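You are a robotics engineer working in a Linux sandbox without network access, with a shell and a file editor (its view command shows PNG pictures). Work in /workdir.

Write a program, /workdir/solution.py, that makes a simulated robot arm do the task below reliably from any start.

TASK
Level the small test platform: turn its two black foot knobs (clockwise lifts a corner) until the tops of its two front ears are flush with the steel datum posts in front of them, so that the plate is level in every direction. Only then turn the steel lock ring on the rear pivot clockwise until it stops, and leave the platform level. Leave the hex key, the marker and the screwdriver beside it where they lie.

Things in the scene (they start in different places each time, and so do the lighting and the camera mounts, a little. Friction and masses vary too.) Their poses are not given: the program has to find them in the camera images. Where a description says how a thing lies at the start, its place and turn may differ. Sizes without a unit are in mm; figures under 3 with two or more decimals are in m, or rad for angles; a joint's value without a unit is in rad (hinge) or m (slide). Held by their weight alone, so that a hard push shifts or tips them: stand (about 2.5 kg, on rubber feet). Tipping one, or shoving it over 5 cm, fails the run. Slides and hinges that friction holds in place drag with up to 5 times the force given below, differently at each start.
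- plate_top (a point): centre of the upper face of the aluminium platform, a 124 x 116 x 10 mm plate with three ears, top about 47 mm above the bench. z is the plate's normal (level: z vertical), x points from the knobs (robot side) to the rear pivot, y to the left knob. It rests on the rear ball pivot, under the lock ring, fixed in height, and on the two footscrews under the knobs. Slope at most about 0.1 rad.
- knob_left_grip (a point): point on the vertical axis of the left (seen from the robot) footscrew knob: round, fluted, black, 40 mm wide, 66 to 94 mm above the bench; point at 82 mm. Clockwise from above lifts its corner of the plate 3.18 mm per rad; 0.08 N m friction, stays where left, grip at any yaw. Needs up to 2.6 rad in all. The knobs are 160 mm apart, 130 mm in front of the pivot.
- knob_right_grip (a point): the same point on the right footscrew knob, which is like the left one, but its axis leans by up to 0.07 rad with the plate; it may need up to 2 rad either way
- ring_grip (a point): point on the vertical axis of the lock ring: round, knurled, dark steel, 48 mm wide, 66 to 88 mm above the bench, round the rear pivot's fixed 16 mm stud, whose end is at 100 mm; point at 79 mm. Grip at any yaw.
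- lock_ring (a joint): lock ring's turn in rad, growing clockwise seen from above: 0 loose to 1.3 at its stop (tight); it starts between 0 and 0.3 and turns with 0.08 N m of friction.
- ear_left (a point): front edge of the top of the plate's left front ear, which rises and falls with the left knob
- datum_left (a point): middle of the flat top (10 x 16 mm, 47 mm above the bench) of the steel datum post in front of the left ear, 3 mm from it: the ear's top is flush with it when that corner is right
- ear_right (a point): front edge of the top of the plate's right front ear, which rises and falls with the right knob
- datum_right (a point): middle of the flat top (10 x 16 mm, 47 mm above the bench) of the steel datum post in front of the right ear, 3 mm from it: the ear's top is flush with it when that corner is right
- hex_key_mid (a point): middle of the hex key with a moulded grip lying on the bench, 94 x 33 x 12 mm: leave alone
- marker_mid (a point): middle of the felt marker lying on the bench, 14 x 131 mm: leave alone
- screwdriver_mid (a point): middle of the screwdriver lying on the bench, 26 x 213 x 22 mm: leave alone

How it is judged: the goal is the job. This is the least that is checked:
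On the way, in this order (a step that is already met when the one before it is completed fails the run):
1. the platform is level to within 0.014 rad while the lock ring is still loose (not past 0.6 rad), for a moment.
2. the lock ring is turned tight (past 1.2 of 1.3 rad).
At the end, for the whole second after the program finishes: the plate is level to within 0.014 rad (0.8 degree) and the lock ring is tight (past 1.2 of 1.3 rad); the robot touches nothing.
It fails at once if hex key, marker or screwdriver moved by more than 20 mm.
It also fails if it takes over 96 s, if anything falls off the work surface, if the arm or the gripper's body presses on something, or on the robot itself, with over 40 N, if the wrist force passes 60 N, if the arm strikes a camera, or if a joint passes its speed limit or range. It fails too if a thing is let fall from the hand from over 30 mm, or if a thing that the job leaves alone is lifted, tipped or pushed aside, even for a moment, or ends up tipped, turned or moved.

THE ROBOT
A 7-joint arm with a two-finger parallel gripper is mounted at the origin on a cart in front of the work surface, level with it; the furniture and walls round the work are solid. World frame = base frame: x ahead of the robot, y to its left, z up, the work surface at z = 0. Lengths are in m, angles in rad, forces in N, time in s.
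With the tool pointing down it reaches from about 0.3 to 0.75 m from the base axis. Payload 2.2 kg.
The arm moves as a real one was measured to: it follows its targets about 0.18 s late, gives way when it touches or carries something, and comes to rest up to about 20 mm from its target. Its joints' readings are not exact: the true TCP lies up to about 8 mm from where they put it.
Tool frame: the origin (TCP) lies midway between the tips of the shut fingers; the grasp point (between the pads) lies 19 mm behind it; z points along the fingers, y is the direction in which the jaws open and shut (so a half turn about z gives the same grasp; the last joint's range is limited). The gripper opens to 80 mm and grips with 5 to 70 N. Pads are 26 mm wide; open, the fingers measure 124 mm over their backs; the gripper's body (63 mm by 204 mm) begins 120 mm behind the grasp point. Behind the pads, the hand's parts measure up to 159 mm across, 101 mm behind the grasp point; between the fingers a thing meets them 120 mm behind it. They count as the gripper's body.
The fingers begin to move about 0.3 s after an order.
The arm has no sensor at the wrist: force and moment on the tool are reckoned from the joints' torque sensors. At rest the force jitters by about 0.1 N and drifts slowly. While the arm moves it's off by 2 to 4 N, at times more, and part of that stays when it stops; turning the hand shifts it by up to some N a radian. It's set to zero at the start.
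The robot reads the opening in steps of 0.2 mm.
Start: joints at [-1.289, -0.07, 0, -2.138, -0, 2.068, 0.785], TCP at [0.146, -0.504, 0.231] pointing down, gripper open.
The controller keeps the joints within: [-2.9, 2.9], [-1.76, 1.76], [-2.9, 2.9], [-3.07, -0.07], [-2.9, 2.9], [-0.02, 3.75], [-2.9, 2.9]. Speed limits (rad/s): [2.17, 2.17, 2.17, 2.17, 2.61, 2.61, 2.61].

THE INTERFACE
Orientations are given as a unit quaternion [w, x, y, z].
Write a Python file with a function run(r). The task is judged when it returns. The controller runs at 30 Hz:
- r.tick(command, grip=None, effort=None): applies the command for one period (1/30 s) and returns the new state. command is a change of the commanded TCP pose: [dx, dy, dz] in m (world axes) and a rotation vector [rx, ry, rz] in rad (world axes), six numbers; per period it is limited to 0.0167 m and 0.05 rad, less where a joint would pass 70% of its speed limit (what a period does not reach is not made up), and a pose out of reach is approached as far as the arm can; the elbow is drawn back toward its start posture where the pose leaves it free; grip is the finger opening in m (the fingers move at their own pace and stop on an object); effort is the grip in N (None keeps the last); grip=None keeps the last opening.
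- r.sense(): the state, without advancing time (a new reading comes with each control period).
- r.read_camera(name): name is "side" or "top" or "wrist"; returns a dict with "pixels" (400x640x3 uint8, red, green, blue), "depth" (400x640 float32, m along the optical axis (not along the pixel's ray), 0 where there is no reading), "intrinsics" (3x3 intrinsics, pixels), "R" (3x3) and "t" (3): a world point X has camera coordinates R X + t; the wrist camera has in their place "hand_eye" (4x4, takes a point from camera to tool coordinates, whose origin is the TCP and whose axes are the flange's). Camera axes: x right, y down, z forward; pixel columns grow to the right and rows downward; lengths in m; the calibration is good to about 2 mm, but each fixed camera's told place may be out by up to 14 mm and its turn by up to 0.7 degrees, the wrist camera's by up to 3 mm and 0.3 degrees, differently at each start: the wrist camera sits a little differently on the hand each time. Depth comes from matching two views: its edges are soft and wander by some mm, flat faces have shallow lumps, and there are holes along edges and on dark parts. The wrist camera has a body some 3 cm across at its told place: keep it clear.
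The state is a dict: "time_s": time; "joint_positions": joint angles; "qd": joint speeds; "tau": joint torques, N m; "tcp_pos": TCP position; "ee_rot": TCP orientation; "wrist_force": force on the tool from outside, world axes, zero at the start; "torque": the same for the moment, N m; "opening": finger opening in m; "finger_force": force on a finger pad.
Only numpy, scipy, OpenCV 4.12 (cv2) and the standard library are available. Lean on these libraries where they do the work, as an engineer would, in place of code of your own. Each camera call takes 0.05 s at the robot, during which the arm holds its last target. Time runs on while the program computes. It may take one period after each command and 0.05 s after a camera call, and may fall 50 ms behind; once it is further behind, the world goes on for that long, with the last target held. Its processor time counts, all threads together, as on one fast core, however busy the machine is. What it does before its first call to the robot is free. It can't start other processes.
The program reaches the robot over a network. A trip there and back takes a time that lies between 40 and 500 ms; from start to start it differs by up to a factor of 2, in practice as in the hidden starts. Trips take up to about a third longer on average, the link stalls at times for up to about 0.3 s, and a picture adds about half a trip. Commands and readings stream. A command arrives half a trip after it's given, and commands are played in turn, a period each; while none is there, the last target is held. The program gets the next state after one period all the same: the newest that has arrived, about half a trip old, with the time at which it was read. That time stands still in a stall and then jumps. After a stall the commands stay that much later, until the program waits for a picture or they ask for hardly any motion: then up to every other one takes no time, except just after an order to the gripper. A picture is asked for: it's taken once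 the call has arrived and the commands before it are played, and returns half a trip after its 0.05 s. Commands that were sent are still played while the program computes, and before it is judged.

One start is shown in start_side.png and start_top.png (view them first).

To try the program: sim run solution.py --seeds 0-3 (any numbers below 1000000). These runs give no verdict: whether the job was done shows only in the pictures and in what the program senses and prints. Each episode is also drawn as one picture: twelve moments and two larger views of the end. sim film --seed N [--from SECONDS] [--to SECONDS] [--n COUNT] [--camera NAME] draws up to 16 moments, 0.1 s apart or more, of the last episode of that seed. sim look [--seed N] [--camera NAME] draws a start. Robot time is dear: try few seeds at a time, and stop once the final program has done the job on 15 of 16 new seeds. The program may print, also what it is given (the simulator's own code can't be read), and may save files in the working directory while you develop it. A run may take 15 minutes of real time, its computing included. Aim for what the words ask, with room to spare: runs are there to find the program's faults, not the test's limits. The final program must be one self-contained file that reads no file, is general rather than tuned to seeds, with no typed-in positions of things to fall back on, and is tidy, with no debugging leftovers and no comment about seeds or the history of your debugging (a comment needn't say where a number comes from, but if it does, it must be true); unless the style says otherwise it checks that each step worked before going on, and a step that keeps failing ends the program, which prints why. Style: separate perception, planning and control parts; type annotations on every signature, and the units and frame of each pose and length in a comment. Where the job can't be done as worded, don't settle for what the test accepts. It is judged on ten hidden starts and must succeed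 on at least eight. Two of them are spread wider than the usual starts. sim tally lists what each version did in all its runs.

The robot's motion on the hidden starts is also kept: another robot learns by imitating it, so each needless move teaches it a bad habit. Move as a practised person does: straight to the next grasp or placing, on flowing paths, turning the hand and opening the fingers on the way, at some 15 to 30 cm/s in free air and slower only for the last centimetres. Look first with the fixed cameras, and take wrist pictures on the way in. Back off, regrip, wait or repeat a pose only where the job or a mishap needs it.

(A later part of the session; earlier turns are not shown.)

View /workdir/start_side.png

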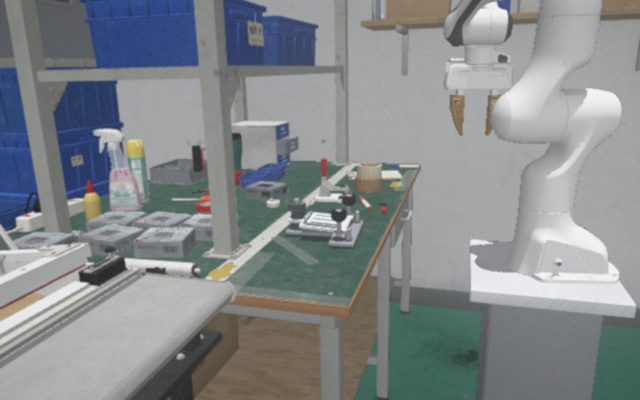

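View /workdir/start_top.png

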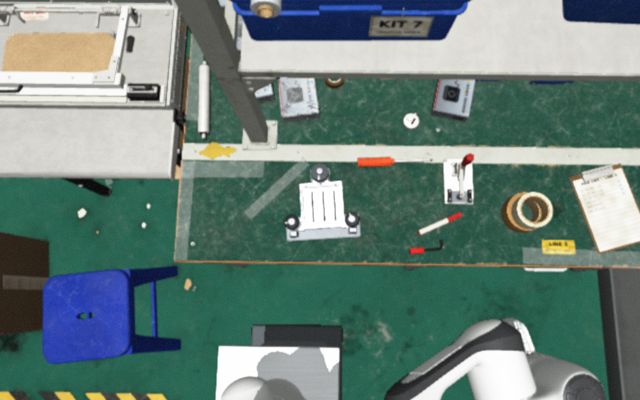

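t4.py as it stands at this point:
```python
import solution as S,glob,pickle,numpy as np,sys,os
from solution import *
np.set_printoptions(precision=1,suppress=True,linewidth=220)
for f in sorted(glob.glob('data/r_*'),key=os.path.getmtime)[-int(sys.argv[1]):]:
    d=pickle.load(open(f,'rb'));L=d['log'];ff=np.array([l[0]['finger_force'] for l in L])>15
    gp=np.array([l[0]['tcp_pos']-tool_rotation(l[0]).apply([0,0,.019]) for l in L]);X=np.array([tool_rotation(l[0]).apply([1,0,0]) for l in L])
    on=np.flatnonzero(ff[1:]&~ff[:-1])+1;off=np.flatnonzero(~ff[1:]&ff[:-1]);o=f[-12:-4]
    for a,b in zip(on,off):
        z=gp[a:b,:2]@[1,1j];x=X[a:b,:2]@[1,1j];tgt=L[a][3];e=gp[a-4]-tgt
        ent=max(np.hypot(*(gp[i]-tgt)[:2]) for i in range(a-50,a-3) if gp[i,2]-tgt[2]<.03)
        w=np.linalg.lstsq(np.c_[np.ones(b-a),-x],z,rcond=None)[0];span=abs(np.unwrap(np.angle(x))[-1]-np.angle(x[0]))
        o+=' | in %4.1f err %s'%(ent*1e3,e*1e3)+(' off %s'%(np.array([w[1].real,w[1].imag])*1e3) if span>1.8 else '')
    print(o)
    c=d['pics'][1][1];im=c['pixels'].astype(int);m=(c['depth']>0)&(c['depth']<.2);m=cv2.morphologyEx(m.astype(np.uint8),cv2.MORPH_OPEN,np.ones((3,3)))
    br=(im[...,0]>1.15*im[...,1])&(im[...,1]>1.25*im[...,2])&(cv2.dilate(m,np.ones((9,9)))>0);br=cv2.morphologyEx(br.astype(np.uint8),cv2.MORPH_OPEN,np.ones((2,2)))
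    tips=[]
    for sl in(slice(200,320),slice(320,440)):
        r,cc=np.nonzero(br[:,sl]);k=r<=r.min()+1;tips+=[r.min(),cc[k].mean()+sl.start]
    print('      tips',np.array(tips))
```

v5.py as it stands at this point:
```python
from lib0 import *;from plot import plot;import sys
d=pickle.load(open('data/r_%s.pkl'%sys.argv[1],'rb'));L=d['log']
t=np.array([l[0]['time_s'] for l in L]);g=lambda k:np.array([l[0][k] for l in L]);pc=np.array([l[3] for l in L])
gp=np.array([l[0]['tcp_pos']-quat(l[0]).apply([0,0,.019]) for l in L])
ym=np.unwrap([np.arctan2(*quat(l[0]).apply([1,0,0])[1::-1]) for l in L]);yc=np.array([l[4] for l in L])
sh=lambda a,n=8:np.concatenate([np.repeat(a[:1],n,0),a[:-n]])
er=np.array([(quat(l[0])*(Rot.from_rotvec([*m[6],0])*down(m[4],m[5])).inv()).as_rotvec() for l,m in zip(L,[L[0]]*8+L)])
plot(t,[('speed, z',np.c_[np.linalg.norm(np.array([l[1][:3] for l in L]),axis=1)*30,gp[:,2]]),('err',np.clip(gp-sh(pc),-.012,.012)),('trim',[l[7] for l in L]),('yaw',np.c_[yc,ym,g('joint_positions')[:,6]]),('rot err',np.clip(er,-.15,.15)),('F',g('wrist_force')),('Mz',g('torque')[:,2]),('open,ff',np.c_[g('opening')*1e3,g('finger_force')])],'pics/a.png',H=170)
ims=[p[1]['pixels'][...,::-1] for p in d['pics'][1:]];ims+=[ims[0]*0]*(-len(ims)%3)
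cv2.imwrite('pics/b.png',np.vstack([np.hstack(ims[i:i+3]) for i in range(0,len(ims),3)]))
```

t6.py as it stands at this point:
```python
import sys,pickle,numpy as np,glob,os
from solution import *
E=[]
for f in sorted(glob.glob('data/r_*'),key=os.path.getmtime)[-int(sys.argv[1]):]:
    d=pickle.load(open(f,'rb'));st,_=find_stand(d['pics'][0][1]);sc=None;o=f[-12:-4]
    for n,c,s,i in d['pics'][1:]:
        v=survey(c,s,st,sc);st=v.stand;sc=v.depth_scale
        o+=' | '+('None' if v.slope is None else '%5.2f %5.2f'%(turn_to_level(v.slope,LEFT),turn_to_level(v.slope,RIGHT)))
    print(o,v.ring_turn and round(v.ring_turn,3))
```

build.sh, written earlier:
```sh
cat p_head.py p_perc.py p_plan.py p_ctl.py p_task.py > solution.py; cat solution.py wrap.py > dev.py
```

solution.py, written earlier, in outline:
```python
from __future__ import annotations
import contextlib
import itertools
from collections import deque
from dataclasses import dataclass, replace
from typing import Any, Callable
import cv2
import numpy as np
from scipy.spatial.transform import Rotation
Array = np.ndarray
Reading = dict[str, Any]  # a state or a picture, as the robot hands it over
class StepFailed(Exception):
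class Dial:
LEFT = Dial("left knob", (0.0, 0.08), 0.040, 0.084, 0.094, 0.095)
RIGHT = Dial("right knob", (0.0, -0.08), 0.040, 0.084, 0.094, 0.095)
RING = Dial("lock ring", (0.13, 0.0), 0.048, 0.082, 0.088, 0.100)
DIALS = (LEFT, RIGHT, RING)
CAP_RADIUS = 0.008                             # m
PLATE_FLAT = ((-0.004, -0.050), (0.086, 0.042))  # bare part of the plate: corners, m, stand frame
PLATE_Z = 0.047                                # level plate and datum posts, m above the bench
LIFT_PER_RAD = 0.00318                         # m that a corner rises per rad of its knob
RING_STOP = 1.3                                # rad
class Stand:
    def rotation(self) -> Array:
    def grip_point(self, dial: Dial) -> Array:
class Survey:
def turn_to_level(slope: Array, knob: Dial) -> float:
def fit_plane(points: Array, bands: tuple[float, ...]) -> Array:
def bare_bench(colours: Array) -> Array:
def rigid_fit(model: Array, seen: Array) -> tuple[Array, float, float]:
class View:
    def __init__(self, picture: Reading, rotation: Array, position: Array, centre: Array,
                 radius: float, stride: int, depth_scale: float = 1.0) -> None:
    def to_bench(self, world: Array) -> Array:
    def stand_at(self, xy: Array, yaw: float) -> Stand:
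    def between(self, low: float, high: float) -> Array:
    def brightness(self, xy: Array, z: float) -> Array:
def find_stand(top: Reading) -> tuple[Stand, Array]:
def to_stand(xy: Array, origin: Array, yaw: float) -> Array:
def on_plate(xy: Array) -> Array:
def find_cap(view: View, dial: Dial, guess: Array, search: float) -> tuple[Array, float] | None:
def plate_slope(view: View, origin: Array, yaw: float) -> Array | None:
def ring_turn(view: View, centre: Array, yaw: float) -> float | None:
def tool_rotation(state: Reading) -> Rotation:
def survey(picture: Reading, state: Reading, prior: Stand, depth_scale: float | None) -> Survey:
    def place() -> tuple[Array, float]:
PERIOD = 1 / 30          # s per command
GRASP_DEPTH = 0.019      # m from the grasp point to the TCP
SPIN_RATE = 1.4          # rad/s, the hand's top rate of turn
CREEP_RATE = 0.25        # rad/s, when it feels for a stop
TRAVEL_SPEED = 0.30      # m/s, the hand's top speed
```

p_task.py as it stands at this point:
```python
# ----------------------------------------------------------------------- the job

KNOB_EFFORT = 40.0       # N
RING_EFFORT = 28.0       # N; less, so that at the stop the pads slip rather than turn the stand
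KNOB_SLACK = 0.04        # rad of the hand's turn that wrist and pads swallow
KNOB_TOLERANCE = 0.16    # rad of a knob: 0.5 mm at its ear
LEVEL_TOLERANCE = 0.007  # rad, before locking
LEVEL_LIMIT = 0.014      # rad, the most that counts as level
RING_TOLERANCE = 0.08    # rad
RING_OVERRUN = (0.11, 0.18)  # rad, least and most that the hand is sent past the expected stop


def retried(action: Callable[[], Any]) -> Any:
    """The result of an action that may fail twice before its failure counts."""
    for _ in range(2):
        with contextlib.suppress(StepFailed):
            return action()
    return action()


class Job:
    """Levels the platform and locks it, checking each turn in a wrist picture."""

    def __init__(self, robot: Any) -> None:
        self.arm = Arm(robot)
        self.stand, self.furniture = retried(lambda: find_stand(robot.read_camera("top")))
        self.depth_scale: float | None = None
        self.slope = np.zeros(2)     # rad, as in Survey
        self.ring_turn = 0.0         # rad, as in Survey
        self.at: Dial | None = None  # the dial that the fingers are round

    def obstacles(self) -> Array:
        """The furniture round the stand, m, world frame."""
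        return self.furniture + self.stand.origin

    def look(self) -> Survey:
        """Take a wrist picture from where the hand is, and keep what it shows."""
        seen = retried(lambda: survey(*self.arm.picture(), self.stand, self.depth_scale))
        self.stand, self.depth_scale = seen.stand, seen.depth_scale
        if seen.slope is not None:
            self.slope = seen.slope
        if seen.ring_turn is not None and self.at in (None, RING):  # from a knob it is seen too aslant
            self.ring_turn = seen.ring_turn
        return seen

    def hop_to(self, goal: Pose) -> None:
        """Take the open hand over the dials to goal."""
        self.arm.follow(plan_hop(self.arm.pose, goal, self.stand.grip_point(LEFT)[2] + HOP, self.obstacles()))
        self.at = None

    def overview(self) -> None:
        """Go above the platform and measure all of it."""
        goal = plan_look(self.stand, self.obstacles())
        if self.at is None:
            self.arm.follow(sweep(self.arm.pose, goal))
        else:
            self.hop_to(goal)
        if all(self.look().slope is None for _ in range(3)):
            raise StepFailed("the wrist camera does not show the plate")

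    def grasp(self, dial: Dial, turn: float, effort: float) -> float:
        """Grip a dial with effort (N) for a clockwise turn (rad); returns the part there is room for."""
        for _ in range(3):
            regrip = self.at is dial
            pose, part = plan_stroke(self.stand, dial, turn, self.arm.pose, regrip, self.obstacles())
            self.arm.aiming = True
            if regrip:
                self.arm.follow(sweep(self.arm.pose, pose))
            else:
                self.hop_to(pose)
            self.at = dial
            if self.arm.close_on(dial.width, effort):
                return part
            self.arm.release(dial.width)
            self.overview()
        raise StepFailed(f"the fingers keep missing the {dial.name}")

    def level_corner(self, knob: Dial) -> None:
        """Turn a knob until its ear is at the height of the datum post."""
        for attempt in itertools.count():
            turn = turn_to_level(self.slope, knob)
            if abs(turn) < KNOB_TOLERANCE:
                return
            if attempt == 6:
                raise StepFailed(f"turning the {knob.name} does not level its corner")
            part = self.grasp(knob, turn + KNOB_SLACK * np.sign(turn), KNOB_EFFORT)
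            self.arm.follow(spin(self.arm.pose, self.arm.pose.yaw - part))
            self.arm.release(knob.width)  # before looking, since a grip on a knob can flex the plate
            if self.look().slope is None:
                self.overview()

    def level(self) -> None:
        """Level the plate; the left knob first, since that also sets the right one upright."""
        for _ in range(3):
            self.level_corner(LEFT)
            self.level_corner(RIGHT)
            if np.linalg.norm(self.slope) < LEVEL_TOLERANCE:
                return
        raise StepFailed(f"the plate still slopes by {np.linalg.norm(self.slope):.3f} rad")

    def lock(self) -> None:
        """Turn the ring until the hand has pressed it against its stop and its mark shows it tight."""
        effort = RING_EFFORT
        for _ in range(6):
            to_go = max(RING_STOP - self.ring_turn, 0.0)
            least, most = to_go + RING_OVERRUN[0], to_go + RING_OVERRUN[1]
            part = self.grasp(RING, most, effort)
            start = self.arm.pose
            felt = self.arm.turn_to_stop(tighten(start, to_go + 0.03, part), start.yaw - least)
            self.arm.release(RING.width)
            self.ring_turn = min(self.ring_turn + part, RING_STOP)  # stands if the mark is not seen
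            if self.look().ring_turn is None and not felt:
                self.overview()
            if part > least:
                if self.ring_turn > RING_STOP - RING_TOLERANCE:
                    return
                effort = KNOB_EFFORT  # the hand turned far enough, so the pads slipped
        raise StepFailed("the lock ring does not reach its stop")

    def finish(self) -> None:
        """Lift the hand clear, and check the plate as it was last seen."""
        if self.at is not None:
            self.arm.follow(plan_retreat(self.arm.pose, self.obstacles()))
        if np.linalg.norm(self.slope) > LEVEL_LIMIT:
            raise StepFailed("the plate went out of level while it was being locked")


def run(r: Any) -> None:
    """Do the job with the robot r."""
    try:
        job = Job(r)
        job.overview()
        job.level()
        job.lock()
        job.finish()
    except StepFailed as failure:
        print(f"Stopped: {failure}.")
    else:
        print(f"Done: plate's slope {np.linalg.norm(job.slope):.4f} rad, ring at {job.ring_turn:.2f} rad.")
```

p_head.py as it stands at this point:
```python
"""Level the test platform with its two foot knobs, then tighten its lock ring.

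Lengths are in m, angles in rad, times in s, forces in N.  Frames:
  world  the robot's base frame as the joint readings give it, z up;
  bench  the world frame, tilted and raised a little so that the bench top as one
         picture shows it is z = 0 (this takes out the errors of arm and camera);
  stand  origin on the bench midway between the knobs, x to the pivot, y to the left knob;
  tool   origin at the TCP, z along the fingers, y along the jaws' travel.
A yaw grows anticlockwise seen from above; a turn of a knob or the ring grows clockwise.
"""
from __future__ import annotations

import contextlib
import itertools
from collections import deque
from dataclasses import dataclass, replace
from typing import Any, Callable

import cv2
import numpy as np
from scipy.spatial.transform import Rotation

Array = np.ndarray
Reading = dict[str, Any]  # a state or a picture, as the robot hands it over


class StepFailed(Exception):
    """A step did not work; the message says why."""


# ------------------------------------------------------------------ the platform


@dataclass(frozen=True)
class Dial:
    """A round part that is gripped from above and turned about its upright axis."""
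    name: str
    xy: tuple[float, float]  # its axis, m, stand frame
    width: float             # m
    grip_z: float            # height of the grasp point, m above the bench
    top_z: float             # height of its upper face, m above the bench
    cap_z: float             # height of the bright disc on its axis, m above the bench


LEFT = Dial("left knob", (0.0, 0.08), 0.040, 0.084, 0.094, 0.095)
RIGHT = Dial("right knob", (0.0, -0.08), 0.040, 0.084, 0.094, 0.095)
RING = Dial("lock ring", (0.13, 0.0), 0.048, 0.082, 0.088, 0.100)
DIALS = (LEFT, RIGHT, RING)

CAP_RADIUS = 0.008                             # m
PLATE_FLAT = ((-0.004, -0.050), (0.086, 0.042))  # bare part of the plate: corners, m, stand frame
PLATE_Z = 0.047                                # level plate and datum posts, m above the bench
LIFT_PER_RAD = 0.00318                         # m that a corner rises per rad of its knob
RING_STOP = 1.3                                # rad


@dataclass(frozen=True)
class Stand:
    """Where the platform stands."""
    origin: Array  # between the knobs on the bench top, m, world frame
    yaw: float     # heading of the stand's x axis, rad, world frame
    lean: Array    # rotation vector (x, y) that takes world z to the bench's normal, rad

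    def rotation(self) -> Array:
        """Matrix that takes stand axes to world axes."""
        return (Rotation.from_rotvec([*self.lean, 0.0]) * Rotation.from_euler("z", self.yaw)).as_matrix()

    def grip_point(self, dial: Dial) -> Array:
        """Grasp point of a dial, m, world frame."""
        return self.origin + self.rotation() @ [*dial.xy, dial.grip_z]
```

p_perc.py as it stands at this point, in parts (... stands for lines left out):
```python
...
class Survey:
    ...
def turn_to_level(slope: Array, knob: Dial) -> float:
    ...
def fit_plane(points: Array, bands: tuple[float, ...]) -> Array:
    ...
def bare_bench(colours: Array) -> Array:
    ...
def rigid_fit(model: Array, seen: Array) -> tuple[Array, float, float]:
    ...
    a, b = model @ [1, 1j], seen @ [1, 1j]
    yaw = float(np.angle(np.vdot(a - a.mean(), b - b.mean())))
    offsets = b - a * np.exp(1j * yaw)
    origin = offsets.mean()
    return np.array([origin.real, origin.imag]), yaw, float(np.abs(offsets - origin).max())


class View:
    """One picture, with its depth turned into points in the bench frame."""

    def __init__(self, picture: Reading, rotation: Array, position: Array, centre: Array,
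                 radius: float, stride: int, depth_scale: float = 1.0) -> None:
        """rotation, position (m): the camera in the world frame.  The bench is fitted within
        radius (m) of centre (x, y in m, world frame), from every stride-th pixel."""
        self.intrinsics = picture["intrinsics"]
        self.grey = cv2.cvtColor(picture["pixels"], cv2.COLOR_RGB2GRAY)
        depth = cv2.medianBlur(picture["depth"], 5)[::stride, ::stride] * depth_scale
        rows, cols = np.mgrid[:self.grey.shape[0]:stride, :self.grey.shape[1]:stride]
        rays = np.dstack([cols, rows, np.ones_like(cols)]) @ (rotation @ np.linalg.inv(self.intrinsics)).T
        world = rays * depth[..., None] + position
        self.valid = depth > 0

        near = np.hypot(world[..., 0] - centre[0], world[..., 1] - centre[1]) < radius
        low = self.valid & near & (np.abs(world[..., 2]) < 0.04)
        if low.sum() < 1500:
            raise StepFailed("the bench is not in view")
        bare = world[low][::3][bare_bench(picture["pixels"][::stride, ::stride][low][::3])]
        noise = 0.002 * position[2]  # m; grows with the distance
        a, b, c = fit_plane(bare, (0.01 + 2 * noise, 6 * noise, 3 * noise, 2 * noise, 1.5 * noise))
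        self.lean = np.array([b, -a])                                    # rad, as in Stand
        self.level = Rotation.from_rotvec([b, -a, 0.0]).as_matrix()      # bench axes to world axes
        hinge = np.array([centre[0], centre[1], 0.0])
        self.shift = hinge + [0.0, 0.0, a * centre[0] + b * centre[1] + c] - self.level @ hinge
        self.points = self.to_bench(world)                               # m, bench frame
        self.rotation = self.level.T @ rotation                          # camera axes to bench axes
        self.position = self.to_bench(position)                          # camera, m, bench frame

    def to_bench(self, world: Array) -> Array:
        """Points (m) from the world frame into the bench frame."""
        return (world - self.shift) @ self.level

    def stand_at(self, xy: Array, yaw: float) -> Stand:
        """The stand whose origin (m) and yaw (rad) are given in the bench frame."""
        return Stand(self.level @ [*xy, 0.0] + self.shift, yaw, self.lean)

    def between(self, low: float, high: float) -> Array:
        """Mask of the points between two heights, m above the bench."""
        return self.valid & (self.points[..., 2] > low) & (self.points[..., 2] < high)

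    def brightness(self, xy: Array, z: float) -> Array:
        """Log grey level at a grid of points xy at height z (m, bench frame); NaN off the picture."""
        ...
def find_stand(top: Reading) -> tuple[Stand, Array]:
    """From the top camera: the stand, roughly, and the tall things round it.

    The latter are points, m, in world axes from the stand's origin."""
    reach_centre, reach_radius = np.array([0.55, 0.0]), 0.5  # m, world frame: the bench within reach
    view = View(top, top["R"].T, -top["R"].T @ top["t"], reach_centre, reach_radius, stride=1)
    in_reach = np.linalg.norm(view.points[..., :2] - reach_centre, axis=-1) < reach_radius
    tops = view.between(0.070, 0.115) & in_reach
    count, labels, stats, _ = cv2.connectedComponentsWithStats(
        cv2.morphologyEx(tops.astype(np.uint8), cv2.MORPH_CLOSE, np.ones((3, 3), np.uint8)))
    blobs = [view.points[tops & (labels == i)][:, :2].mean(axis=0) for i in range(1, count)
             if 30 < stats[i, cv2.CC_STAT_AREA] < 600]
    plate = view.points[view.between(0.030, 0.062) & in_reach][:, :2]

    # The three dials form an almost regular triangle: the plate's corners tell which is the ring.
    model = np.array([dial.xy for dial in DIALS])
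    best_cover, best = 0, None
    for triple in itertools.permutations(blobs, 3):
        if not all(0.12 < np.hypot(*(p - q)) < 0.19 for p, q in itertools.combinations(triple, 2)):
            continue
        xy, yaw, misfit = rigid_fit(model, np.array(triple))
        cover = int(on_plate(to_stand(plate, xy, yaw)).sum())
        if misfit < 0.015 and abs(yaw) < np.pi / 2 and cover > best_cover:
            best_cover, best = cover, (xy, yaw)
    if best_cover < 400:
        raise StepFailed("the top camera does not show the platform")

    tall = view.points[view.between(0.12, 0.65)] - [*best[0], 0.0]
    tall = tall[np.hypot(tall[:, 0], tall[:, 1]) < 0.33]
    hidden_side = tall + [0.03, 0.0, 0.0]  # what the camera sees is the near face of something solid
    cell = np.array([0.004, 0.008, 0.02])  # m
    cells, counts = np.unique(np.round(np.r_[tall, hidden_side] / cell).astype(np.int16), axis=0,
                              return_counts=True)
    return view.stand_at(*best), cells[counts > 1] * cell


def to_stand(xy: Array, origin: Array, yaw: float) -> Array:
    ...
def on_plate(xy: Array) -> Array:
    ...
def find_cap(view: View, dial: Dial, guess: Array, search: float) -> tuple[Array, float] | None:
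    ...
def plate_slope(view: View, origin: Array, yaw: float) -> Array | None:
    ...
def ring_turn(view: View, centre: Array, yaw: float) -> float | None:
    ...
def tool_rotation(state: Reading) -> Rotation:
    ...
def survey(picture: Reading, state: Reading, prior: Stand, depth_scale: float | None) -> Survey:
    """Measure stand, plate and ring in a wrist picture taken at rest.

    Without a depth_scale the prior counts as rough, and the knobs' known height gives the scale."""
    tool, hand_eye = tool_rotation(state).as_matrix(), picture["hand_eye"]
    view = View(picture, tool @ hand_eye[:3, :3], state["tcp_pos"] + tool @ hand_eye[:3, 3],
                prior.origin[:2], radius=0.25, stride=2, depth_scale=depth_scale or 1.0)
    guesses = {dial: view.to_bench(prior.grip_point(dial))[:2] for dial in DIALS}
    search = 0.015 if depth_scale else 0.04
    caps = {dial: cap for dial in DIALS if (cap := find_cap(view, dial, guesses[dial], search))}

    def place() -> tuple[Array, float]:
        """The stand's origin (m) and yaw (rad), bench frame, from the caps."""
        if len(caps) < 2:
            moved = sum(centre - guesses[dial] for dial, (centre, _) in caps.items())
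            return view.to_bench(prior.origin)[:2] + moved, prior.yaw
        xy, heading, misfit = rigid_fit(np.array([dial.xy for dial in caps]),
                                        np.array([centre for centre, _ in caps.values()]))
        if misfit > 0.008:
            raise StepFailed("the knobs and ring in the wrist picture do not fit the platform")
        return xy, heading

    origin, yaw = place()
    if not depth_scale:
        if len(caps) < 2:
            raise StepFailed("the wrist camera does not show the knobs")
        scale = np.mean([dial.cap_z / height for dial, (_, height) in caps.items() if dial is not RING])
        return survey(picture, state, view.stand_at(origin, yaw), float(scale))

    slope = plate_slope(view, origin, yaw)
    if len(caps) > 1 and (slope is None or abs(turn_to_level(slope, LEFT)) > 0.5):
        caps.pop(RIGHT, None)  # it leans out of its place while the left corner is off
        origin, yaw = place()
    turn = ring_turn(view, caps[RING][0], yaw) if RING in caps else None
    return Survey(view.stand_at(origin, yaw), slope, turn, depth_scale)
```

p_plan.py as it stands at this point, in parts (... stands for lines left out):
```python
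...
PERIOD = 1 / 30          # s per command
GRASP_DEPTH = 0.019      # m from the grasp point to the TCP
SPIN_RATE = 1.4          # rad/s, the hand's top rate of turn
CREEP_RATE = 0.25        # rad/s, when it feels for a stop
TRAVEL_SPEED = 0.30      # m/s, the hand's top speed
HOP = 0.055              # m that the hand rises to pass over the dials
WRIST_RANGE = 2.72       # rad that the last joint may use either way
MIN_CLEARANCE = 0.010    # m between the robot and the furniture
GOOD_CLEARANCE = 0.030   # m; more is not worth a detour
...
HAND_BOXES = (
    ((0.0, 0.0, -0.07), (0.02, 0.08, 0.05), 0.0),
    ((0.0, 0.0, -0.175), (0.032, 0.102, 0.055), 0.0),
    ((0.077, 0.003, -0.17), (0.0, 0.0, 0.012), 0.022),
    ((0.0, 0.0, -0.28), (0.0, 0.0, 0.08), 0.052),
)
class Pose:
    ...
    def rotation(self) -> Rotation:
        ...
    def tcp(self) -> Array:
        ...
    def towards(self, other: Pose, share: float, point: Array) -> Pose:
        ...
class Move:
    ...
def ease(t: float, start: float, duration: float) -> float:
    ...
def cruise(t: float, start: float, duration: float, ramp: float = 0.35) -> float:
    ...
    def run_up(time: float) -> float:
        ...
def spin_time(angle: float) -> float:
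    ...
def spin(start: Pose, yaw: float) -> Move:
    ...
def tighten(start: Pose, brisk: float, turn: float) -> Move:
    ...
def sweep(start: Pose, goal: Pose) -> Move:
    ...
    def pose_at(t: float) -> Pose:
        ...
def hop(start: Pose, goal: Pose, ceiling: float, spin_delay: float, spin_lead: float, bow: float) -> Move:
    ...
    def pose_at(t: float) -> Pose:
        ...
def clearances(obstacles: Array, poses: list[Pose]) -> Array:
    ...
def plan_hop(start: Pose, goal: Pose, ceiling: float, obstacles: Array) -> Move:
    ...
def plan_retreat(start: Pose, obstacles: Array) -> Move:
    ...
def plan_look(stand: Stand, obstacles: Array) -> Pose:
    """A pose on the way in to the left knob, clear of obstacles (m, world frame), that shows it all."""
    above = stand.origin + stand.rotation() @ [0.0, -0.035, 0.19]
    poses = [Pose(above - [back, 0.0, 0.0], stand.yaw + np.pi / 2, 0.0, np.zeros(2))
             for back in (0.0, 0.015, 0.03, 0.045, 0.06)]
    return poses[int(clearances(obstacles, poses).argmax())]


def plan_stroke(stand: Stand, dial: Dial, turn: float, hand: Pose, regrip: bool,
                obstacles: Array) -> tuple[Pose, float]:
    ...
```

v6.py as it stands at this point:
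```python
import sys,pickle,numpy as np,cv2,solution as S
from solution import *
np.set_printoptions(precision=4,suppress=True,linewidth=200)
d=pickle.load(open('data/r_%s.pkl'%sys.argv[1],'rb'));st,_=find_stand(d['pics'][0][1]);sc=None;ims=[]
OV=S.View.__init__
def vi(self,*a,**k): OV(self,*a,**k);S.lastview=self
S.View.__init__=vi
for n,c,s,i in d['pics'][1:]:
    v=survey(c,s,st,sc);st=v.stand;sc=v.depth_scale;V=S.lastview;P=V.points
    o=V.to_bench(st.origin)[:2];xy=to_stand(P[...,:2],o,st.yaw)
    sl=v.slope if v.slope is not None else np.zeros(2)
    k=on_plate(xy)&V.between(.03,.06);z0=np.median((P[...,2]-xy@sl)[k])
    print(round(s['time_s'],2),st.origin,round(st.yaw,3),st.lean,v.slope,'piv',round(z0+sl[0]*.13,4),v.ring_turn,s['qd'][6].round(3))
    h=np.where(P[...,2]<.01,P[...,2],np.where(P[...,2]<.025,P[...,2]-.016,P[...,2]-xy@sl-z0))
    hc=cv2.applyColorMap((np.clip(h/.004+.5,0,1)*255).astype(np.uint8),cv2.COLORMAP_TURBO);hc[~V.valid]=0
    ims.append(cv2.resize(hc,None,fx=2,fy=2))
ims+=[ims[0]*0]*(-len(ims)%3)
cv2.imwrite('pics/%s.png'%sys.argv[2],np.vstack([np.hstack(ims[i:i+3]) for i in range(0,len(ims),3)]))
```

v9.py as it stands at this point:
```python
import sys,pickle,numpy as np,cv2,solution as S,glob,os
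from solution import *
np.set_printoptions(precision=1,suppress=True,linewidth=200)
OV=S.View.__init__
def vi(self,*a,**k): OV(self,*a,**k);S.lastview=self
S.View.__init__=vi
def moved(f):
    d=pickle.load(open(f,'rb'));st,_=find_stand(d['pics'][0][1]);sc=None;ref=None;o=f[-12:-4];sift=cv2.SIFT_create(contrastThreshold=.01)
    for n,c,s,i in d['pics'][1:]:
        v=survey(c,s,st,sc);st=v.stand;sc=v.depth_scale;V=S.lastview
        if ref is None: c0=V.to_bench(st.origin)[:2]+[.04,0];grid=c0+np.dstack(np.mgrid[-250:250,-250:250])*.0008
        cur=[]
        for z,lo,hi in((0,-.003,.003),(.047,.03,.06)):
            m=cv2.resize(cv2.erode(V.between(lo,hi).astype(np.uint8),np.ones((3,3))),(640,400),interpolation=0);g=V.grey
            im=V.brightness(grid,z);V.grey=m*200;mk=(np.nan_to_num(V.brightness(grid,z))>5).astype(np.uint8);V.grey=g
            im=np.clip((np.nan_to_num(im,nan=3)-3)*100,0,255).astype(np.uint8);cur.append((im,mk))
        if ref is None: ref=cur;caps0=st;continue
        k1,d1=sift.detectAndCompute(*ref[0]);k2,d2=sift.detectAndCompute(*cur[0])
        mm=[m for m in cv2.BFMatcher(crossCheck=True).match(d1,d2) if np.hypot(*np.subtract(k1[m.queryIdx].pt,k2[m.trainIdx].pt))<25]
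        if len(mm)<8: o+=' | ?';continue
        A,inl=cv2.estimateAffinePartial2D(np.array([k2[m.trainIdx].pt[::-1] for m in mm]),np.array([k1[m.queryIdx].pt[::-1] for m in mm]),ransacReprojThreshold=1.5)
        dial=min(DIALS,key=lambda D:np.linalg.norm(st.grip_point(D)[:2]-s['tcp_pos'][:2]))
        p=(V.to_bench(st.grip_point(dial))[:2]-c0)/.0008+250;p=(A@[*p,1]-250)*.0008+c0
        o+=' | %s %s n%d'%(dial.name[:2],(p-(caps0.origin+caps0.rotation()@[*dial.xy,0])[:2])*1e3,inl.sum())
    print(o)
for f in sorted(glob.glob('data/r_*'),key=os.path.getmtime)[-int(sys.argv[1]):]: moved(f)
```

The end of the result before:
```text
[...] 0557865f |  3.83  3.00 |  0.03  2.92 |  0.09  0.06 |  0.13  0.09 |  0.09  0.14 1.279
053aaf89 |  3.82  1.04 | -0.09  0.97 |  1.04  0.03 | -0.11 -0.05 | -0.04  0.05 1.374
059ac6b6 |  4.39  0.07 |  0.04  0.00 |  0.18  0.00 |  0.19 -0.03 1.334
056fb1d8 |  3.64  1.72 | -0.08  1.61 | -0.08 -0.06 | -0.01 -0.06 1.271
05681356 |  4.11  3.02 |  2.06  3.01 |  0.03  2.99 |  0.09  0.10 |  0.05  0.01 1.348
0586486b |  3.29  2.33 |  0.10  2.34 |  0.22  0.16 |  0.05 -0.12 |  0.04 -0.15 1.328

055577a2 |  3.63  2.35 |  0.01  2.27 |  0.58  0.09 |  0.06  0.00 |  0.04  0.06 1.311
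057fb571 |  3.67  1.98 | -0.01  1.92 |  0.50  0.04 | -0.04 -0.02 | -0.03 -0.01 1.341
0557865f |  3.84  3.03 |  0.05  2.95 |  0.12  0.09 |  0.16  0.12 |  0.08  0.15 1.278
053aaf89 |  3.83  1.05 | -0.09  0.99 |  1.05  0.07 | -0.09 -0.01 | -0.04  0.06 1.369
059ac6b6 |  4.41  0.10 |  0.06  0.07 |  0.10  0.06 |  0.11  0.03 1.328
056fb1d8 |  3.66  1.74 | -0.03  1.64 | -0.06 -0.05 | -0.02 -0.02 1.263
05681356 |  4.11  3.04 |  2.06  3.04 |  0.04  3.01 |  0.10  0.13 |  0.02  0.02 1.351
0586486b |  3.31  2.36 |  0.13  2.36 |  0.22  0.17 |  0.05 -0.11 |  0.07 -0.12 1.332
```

```bash
cd /workdir; sed -i 's/KNOB_SLACK = 0.04 /KNOB_SLACK = 0.05 /' p_task.py; sh build.sh; rm data/r_*; for s in 2 13 18-19; do sim run dev.py --seeds $s | grep -v -e drawn -e ' run$'; done; python3 v9.py 4;python3 t4.py 4 | grep -v tips; python3 v5.py 053aaf89
```

View /workdir/pics/a.png

```text
seed 2: ran (22.17 s, 0.11 s of it while the program computed)
  peaks (forces smoothed over 0.04 s; joint_speed as a share of its limit): {'wrist_N': 9.43, 'joint_speed': 0.7}
  printed:
      2.82 None ([0.0586, -0.0552], 3.78, 1.01) 0.036 tilt 0.0
      9.03 left knob ([0.0111, 0.0212], -0.08, 0.99) None tilt 0.0
      13.82 right knob ([0.0024, 0.0013], 0.06, 0.13) None tilt 0.0
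      felt True 0.14
      20.07 lock ring ([0.0006, 0.0017], -0.02, 0.07) 1.31 tilt 0.0
    Done: plate's slope 0.0018 rad, ring at 1.31 rad.
    tag 053aaf89
seed 13: ran (24.3 s, 0.11 s of it while the program computed)
  peaks (forces smoothed over 0.04 s; joint_speed as a share of its limit): {'wrist_N': 8.25, 'joint_speed': 0.6}
  printed:
      3.34 None ([0.0558, -0.0858], 4.44, 0.12) 0.171 tilt 0.0
      10.28 left knob ([-0.0004, 0.0018], -0.06, 0.03) 0.193 tilt 0.0
      felt False -0.474
      17.90 lock ring ([0.0004, 0.0012], -0.01, 0.05) 0.799 tilt -0.08
      felt True 0.161
      22.21 lock ring ([0.0005, 0.0011], -0.01, 0.05) 1.354 tilt -0.08
    Done: plate's slope 0.0012 rad, ring at 1.35 rad.
    tag 059ac6b6
seed 18: ran (22.68 s, 0.07 s of it while the program computed)
  peaks (forces smoothed over 0.04 s; joint_speed as a share of its limit): {'wrist_N': 8.86, 'joint_speed': 0.67}
  printed:
      3.56 None ([0.058, -0.0308], 3.15, 1.6) 0.183 tilt 0.0
      9.39 left knob ([0.0188, 0.031], -0.01, 1.55) None tilt 0.0
      14.97 right knob ([0.0007, 0.0018], -0.02, 0.07) None tilt 0.0
      felt True 0.114
      20.59 lock ring ([0.0006, 0.0009], 0.0, 0.05) 1.318 tilt 0.0
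    Done: plate's slope 0.0011 rad, ring at 1.32 rad.
    tag 055c1c8e
seed 19: ran (23.9 s, 0.07 s of it while the program computed)
  peaks (forces smoothed over 0.04 s; joint_speed as a share of its limit): {'wrist_N': 8.41, 'joint_speed': 0.66}
  printed:
      3.56 None ([0.0632, -0.0624], 4.16, 1.01) 0.235 tilt 0.0
      10.10 left knob ([0.0109, 0.0207], -0.08, 0.96) None tilt 0.0
      15.03 right knob ([-0.0003, 0.0011], -0.04, 0.02) None tilt 0.0
      felt True 0.173
      21.81 lock ring ([-0.0013, 0.0014], -0.09, -0.02) 1.326 tilt 0.0
    Done: plate's slope 0.0019 rad, ring at 1.33 rad.
    tag 05679456
053aaf89 | le [ 0.7 -0.6] n258 | ri [0.3 0.6] n113 | lo [0.1 0.4] n229
059ac6b6 | le [-1.2 -0.4] n41 | lo [-0.8  0.5] n90 | lo [-1.1 -0.5] n98
05679456 | le [0.3 0.1] n56 | ri [0.3 0.1] n54 | lo [0.1 0.5] n73
055c1c8e | le [ 0.1 -0.7] n67 | ri [0.9 0. ] n121 | lo [ 0.2 -0.2] n74
053aaf89 | in  5.6 err [ 1.4 -1.6 -1. ] off [9.1 0.5] | in  5.2 err [-1.3  1.4  0.8] | in  8.7 err [ 2.  -1.  -0.4]
059ac6b6 | in  5.2 err [ 1.  -1.3 -1. ] off [6.9 0.5] | in  7.4 err [ 1.3  0.9 -0.3] | in  5.8 err [-4.9 -1.  -0.3]
05679456 | in  5.8 err [ 1.6 -1.3 -0.3] off [5.7 0.4] | in  4.6 err [-3.4 -0.3  0.9] | in  9.9 err [1.8 0.2 0.8]
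055c1c8e | in  4.3 err [-0.7 -0.5 -1.2] off [7.5 0.3] | in  4.6 err [-1.2  0.5  1.9] | in  9.7 err [ 1.7 -0.4 -0.2]
```

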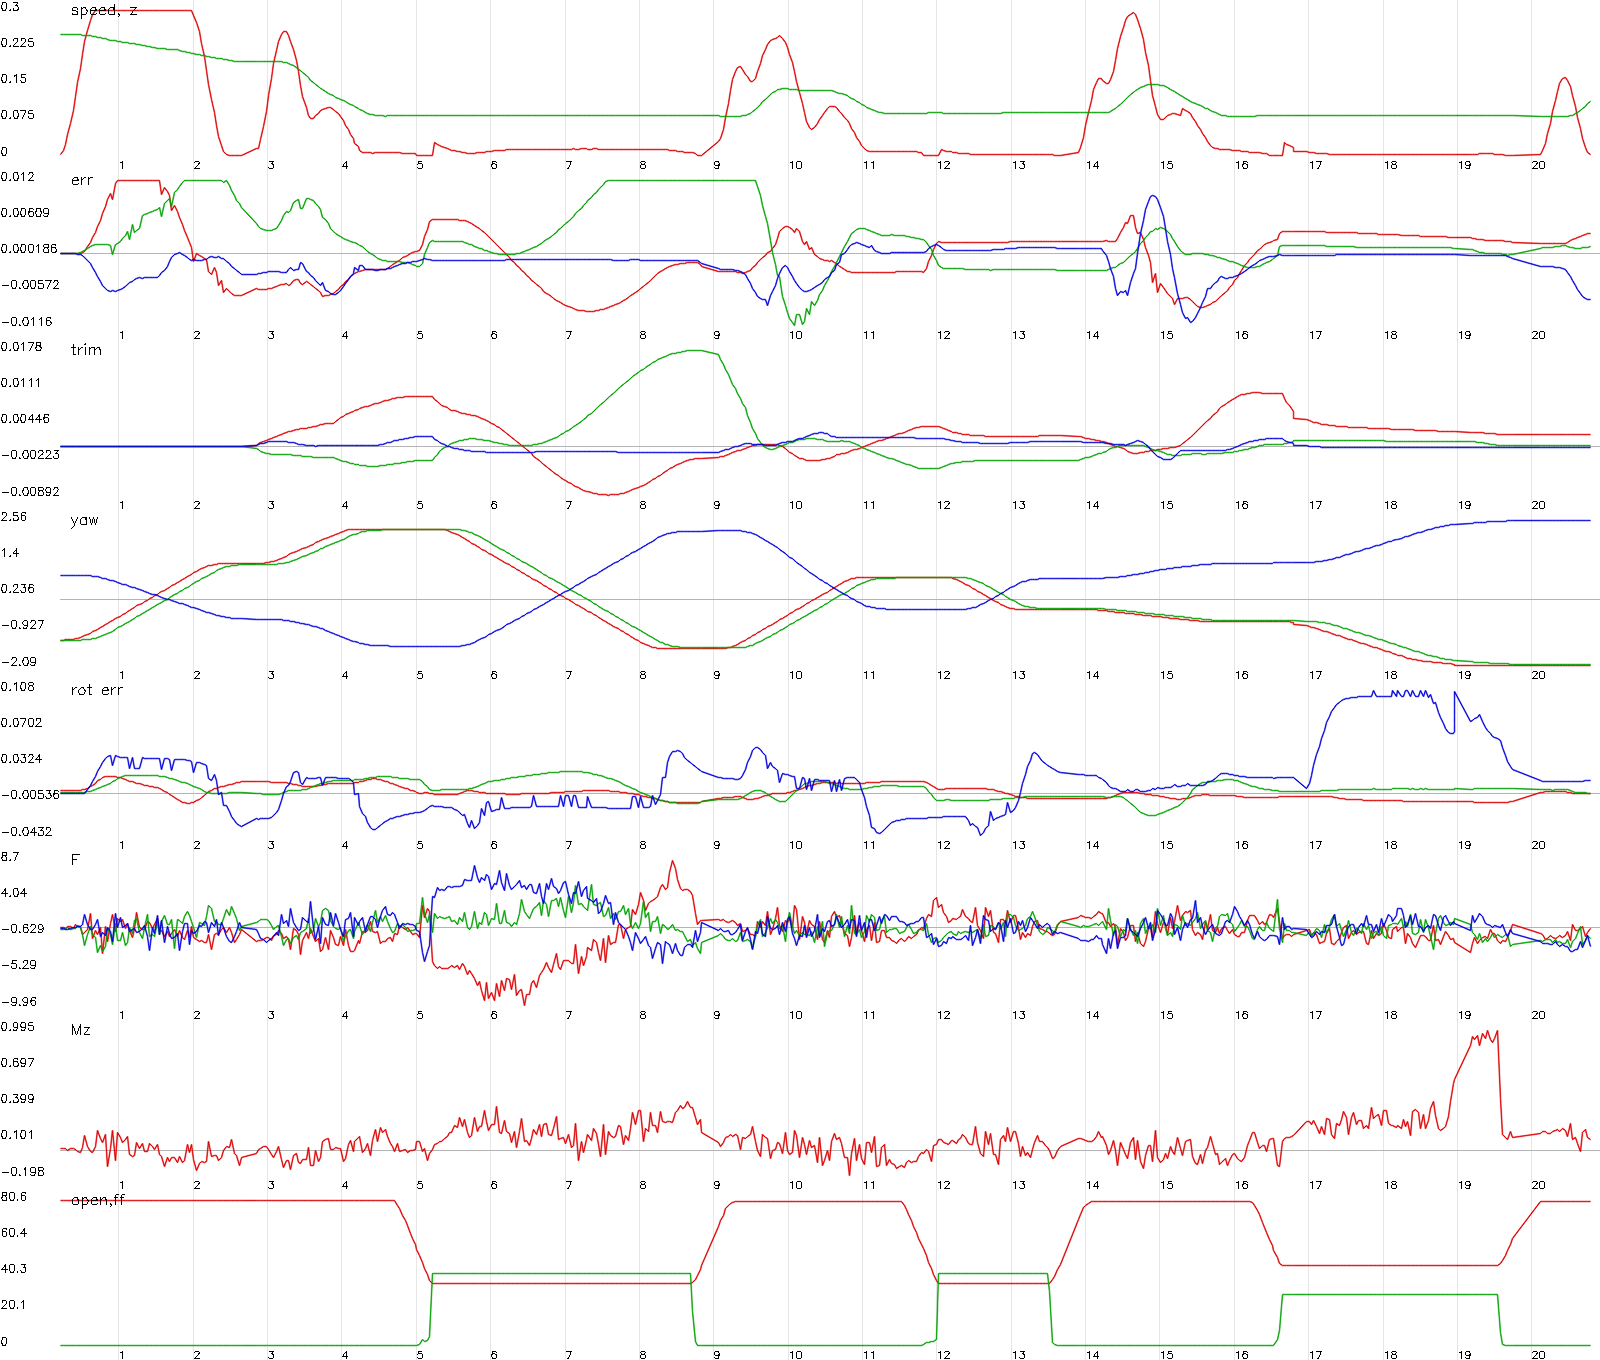

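```bash
cd /workdir; cat > t7.py <<'E'
import sys,pickle,numpy as np,glob,os
from solution import *
np.set_printoptions(precision=1,suppress=True,linewidth=200)
for f in sorted(glob.glob('data/r_*'),key=os.path.getmtime)[-int(sys.argv[1]):]:
    d=pickle.load(open(f,'rb'));L=d['log'];ff=np.array([l[0]['finger_force'] for l in L])>15
    gp=np.array([l[0]['tcp_pos']-tool_rotation(l[0]).apply([0,0,.019]) for l in L]);X=np.array([tool_rotation(l[0]).apply([1,0,0]) for l in L])
    a=np.flatnonzero(ff[1:]&~ff[:-1])[0]+4;b=np.flatnonzero(~ff[1:]&ff[:-1])[0]-2
    z=gp[a:b,:2]@[1,1j];x=X[a:b,:2]@[1,1j];A=np.c_[np.ones(b-a),-x];w=np.linalg.lstsq(A,z,rcond=None)[0]
    st,_=find_stand(d['pics'][0][1]);sc=None;o=f[-12:-4]+' off %.1f res %.1f'%(w[1].real*1e3,np.abs(A@w-z).std()*1e3)
    for n,c,s,i in d['pics'][1:3]:
        v=survey(c,s,st,sc);st=v.stand;sc=v.depth_scale;xt=tool_rotation(s).apply([1,0,0])[:2]@[1,1j]
        e=(w[0]-st.grip_point(LEFT)[:2]@[1,1j])/xt;p=L[i-1][0];vel=(s['tcp_pos']-p['tcp_pos'])[:2]@[1,1j]/xt
        o+=' | true-seen (fwd,left) %s moved %s dt %.2f'%(np.array([e.real,e.imag])*1e3,np.array([vel.real,vel.imag])*1e3,s['time_s']-p['time_s'])
    print(o,round(sc,3))
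E
python3 t7.py 4
```

```text
053aaf89 off 9.1 res 0.1 | true-seen (fwd,left) [8.  4.1] moved [-1.  -2.1] dt 0.17 | true-seen (fwd,left) [2.4 1.5] moved [ 0.8 -0.8] dt 0.18 0.993
059ac6b6 off 6.9 res 0.3 | true-seen (fwd,left) [4.7 5.4] moved [-0.6 -2.3] dt 0.18 | true-seen (fwd,left) [0.1 3.8] moved [2.1 0. ] dt 0.31 0.997
05679456 off 5.7 res 0.1 | true-seen (fwd,left) [5.  2.9] moved [-0.3 -2.2] dt 0.18 | true-seen (fwd,left) [ 1.  -0.7] moved [ 1.3 -0.4] dt 0.21 0.996
055c1c8e off 7.5 res 0.1 | true-seen (fwd,left) [6.  3.6] moved [-0.6 -2. ] dt 0.42 | true-seen (fwd,left) [2.2 1.7] moved [ 0.9 -0.5] dt 0.23 0.999
```

```bash
cd /workdir; python3 - <<'E'
s=open('p_head.py').read()
s=s.replace('''  bench  the world frame, tilted and raised a little so that the bench top as one
         picture shows it is z = 0 (this takes out the errors of arm and camera);''','''  bench  the world frame, raised a little so that z = 0 is the bench top as a picture shows it;''')
i=s.index('    lean: Array    # rotation')
s=s[:i]+'''    lean: Array    # rotation vector (x, y), rad: how the joint readings show a hand that is upright

    def point(self, x: float, y: float, z: float) -> Array:
        """A point (m) of the stand frame in the world frame."""
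        return self.origin + Rotation.from_euler("z", self.yaw).apply([x, y, z])

    def grip_point(self, dial: Dial) -> Array:
        """Grasp point of a dial, m, world frame."""
        return self.point(*dial.xy, dial.grip_z)


'''
open('p_head.py','w').write(s)
s=open('p_perc.py').read()
i=s.index('class View');j=s.index('    def between')
s=s[:i]+'''class View:
    """One picture, with its depth turned into points in the bench frame.

    Whatever slope the bench seems to have is an error of the camera's pose, and is taken out."""

    def __init__(self, picture: Reading, rotation: Array, position: Array, hinge: Array,
                 radius: float, stride: int, depth_scale: float = 1.0) -> None:
        """rotation and position (m) are the camera's in the world frame.  The bench is fitted within
        radius (m) of hinge (m, world frame), about which it is levelled; every stride-th pixel is used."""
        self.intrinsics = picture["intrinsics"]
        self.grey = cv2.cvtColor(picture["pixels"], cv2.COLOR_RGB2GRAY)
        depth = cv2.medianBlur(picture["depth"], 5)[::stride, ::stride] * depth_scale
        rows, cols = np.mgrid[:self.grey.shape[0]:stride, :self.grey.shape[1]:stride]
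        rays = np.dstack([cols, rows, np.ones_like(cols)]) @ (rotation @ np.linalg.inv(self.intrinsics)).T
        world = rays * depth[..., None] + position
        self.valid = depth > 0

        near = np.hypot(world[..., 0] - hinge[0], world[..., 1] - hinge[1]) < radius
        low = self.valid & near & (np.abs(world[..., 2]) < 0.04)
        if low.sum() < 1500:
            raise StepFailed("the bench is not in view")
        bare = world[low][::3][bare_bench(picture["pixels"][::stride, ::stride][low][::3])]
        noise = 0.002 * position[2]  # m; grows with the distance
        a, b, c = fit_plane(bare, (0.01 + 2 * noise, 6 * noise, 3 * noise, 2 * noise, 1.5 * noise))
        self.lean = np.array([b, -a])                   # rad, as in Stand
        self.bench_z = a * hinge[0] + b * hinge[1] + c  # m, world frame
        level = Rotation.from_rotvec([b, -a, 0.0]).as_matrix()
        shift = hinge - hinge @ level - [0.0, 0.0, self.bench_z]
        self.points = world @ level + shift             # m, bench frame
        self.position = position @ level + shift        # of the camera, m, bench frame
        self.rotation = level.T @ rotation              # camera axes to bench axes

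    def stand_at(self, xy: Array, yaw: float) -> Stand:
        """The stand on this bench with its origin at xy (m) and its heading yaw (rad), world frame."""
        return Stand(np.array([*xy, self.bench_z]), yaw, self.lean)

'''+s[j:]
s=s.replace("np.array([0.55, 0.0]), 0.5","np.array([0.55, 0.0, 0.0]), 0.5").replace("view.points[..., :2] - reach_centre,","view.points[..., :2] - reach_centre[:2],")
s=s.replace("prior.origin[:2], radius=0.25","state[\"tcp_pos\"], radius=0.28")
s=s.replace("view.to_bench(prior.grip_point(dial))[:2]","prior.grip_point(dial)[:2]").replace("view.to_bench(prior.origin)[:2]","prior.origin[:2]")
open('p_perc.py','w').write(s)
s=open('p_plan.py').read()
s=s.replace("above = stand.origin + stand.rotation() @ [0.0, -0.035, 0.19]","above = stand.point(0.0, 0.005, 0.18)")
open('p_plan.py','w').write(s)
s=open('v9.py').read()
s=s.replace("V.to_bench(st.origin)","st.origin").replace("V.to_bench(st.grip_point(dial))","st.grip_point(dial)").replace("(caps0.origin+caps0.rotation()@[*dial.xy,0])","caps0.grip_point(dial)")
open('v9.py','w').write(s)
s=open('v6.py').read();open('v6.py','w').write(s.replace("V.to_bench(st.origin)","st.origin"))
E
sh build.sh; python3 t7.py 4; python3 t6.py 4; sim run dev.py --seeds 20-23| grep -v -e drawn; python3 t7.py 4;python3 v9.py 4;python3 t4.py 4 | grep -v tips
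```

```text
053aaf89 off 9.1 res 0.1 | true-seen (fwd,left) [6.5 3. ] moved [-1.  -2.1] dt 0.17 | true-seen (fwd,left) [2.7 1.6] moved [ 0.8 -0.8] dt 0.18 0.993
059ac6b6 off 6.9 res 0.3 | true-seen (fwd,left) [3.7 4.3] moved [-0.6 -2.3] dt 0.18 | true-seen (fwd,left) [-0.6  3.9] moved [2.1 0. ] dt 0.31 0.997
05679456 off 5.7 res 0.1 | true-seen (fwd,left) [4.4 1.8] moved [-0.3 -2.2] dt 0.18 | true-seen (fwd,left) [ 0.4 -0.8] moved [ 1.3 -0.4] dt 0.21 0.995
055c1c8e off 7.5 res 0.1 | true-seen (fwd,left) [5.  2.8] moved [-0.6 -2. ] dt 0.42 | true-seen (fwd,left) [2.4 1.3] moved [ 0.9 -0.5] dt 0.23 0.998
053aaf89 |  3.78  1.01 | -0.07  0.99 |  0.06  0.14 | -0.01  0.06 1.329
059ac6b6 |  4.44  0.12 | -0.06  0.03 | -0.02  0.04 | -0.01  0.05 1.354
05679456 |  4.15  1.01 | -0.07  0.97 | -0.04  0.02 | -0.09 -0.02 1.324
055c1c8e |  3.15  1.60 | -0.01  1.55 | -0.01  0.08 |  0.00  0.04 1.324
seed 20: ran (25.27 s, 0.09 s of it while the program computed)
  peaks (forces smoothed over 0.04 s; joint_speed as a share of its limit): {'wrist_N': 7.02, 'joint_speed': 0.62}
  printed:
      3.33 None ([0.0905, -0.0072], 3.88, 3.52) 0.017 tilt 0.0
      9.49 left knob ([0.0436, 0.0701], 0.02, 3.55) None tilt 0.0
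      17.54 right knob ([0.0007, 0.0], 0.03, 0.03) None tilt 0.0
      felt True 0.117
      23.21 lock ring ([-0.0001, -0.0005], 0.01, -0.02) 1.319 tilt 0.0
    Done: plate's slope 0.0005 rad, ring at 1.32 rad.
    tag 053db399
seed 21: ran (21.98 s, 0.12 s of it while the program computed)
  peaks (forces smoothed over 0.04 s; joint_speed as a share of its limit): {'wrist_N': 7.18, 'joint_speed': 0.7}
  printed:
      3.00 None ([0.0627, -0.0604], 4.08, 1.04) 0.163 tilt 0.0
      9.43 left knob ([0.009, 0.0207], -0.15, 0.89) 0.201 tilt 0.0
      14.28 right knob ([-0.0006, 0.0028], -0.09, 0.05) None tilt 0.0
      felt True 0.116
      19.92 lock ring ([-0.0019, 0.0025], -0.14, -0.02) 1.32 tilt 0.0
    Done: plate's slope 0.0032 rad, ring at 1.32 rad.
    tag 0571816b
seed 22: ran (22.12 s, 0.08 s of it while the program computed)
  peaks (forces smoothed over 0.04 s; joint_speed as a share of its limit): {'wrist_N': 6.53, 'joint_speed': 0.7}
  printed:
      3.17 None ([0.0543, -0.0693], 3.96, 0.48) 0.129 tilt 0.0
      10.22 left knob ([0.0049, 0.0094], -0.04, 0.44) None tilt 0.0
      14.44 right knob ([0.0001, -0.0002], 0.01, -0.0) None tilt 0.0
      felt True 0.113
      20.04 lock ring ([-0.0011, 0.0], -0.05, -0.04) 1.333 tilt 0.0
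    Done: plate's slope 0.0011 rad, ring at 1.33 rad.
    tag 05931a53
seed 23: ran (21.61 s, 0.07 s of it while the program computed)
  peaks (forces smoothed over 0.04 s; joint_speed as a share of its limit): {'wrist_N': 8.46, 'joint_speed': 0.66}
  printed:
      2.89 None ([0.0514, -0.0633], 3.7, 0.51) 0.039 tilt 0.0
      9.49 left knob ([0.0032, 0.0092], -0.1, 0.36) None tilt 0.0
      13.71 right knob ([-0.0004, 0.0024], -0.08, 0.05) None tilt 0.0
      felt True 0.116
      19.52 lock ring ([-0.0009, 0.0018], -0.08, 0.01) 1.321 tilt 0.0
    Done: plate's slope 0.0020 rad, ring at 1.32 rad.
    tag 050bce0c
4 run
0571816b off 1.7 res 0.0 | true-seen (fwd,left) [2.6 1.8] moved [-0.2 -2.4] dt 0.15 | true-seen (fwd,left) [-0.9  1.4] moved [ 1.2 -0.2] dt 0.16 0.997
050bce0c off 5.1 res 0.1 | true-seen (fwd,left) [4.9 2.7] moved [-0.2 -2. ] dt 0.18 | true-seen (fwd,left) [1.3 1.2] moved [ 1.6 -0. ] dt 0.40 0.998
05931a53 off -0.6 res 0.0 | true-seen (fwd,left) [ 4.3 -0. ] moved [-0.8 -0.7] dt 0.17 | true-seen (fwd,left) [1.1 1.6] moved [ 0.4 -1. ] dt 0.41 0.997
053db399 off -0.3 res 0.0 | true-seen (fwd,left) [3.6 0.3] moved [-2.6 -1.4] dt 0.30 | true-seen (fwd,left) [0.1 1.3] moved [ 0.1 -0.5] dt 0.13 0.997
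0571816b | le [-0.1 -0.1] n150 | ri [0.4 0.1] n94 | lo [-0.1  0.1] n89
050bce0c | le [ 0.5 -0.1] n154 | ri [0.2 0.5] n105 | lo [ 0.1 -0.1] n103
05931a53 | le [ 0.7 -0. ] n137 | ri [0.3 0.5] n73 | lo [ 0.3 -0.3] n53
053db399 | le [ 0.7 -0.5] n139 | ri [ 0.8 -0.1] n93 | lo [ 0.1 -0.9] n82
0571816b | in  2.5 err [-2.  -1.  -2.8] off [1.7 0.1] | in  4.1 err [-2.2  1.8 -0.4] | in  8.6 err [ 1.6 -2.1 -0.2]
050bce0c | in  4.3 err [-0.5 -0.6 -1.3] off [5.1 0.3] | in  5.2 err [-3.6  1.4  0.8] | in  9.7 err [ 1.6 -1.2 -0.1]
05931a53 | in  3.5 err [-2.5  0.7 -1.8] off [-0.6 -0.1] | in  6.6 err [1.5 0.4 0.3] | in  8.5 err [ 1.1 -2.5 -0. ]
053db399 | in  3.0 err [-2.3 -0.  -2.2] off [-0.3 -0.1] | in  5.1 err [ 0.7  1.  -0. ] off [-1.7 -0.2] | in  6.9 err [ 1.6 -0.4 -0.4]
```

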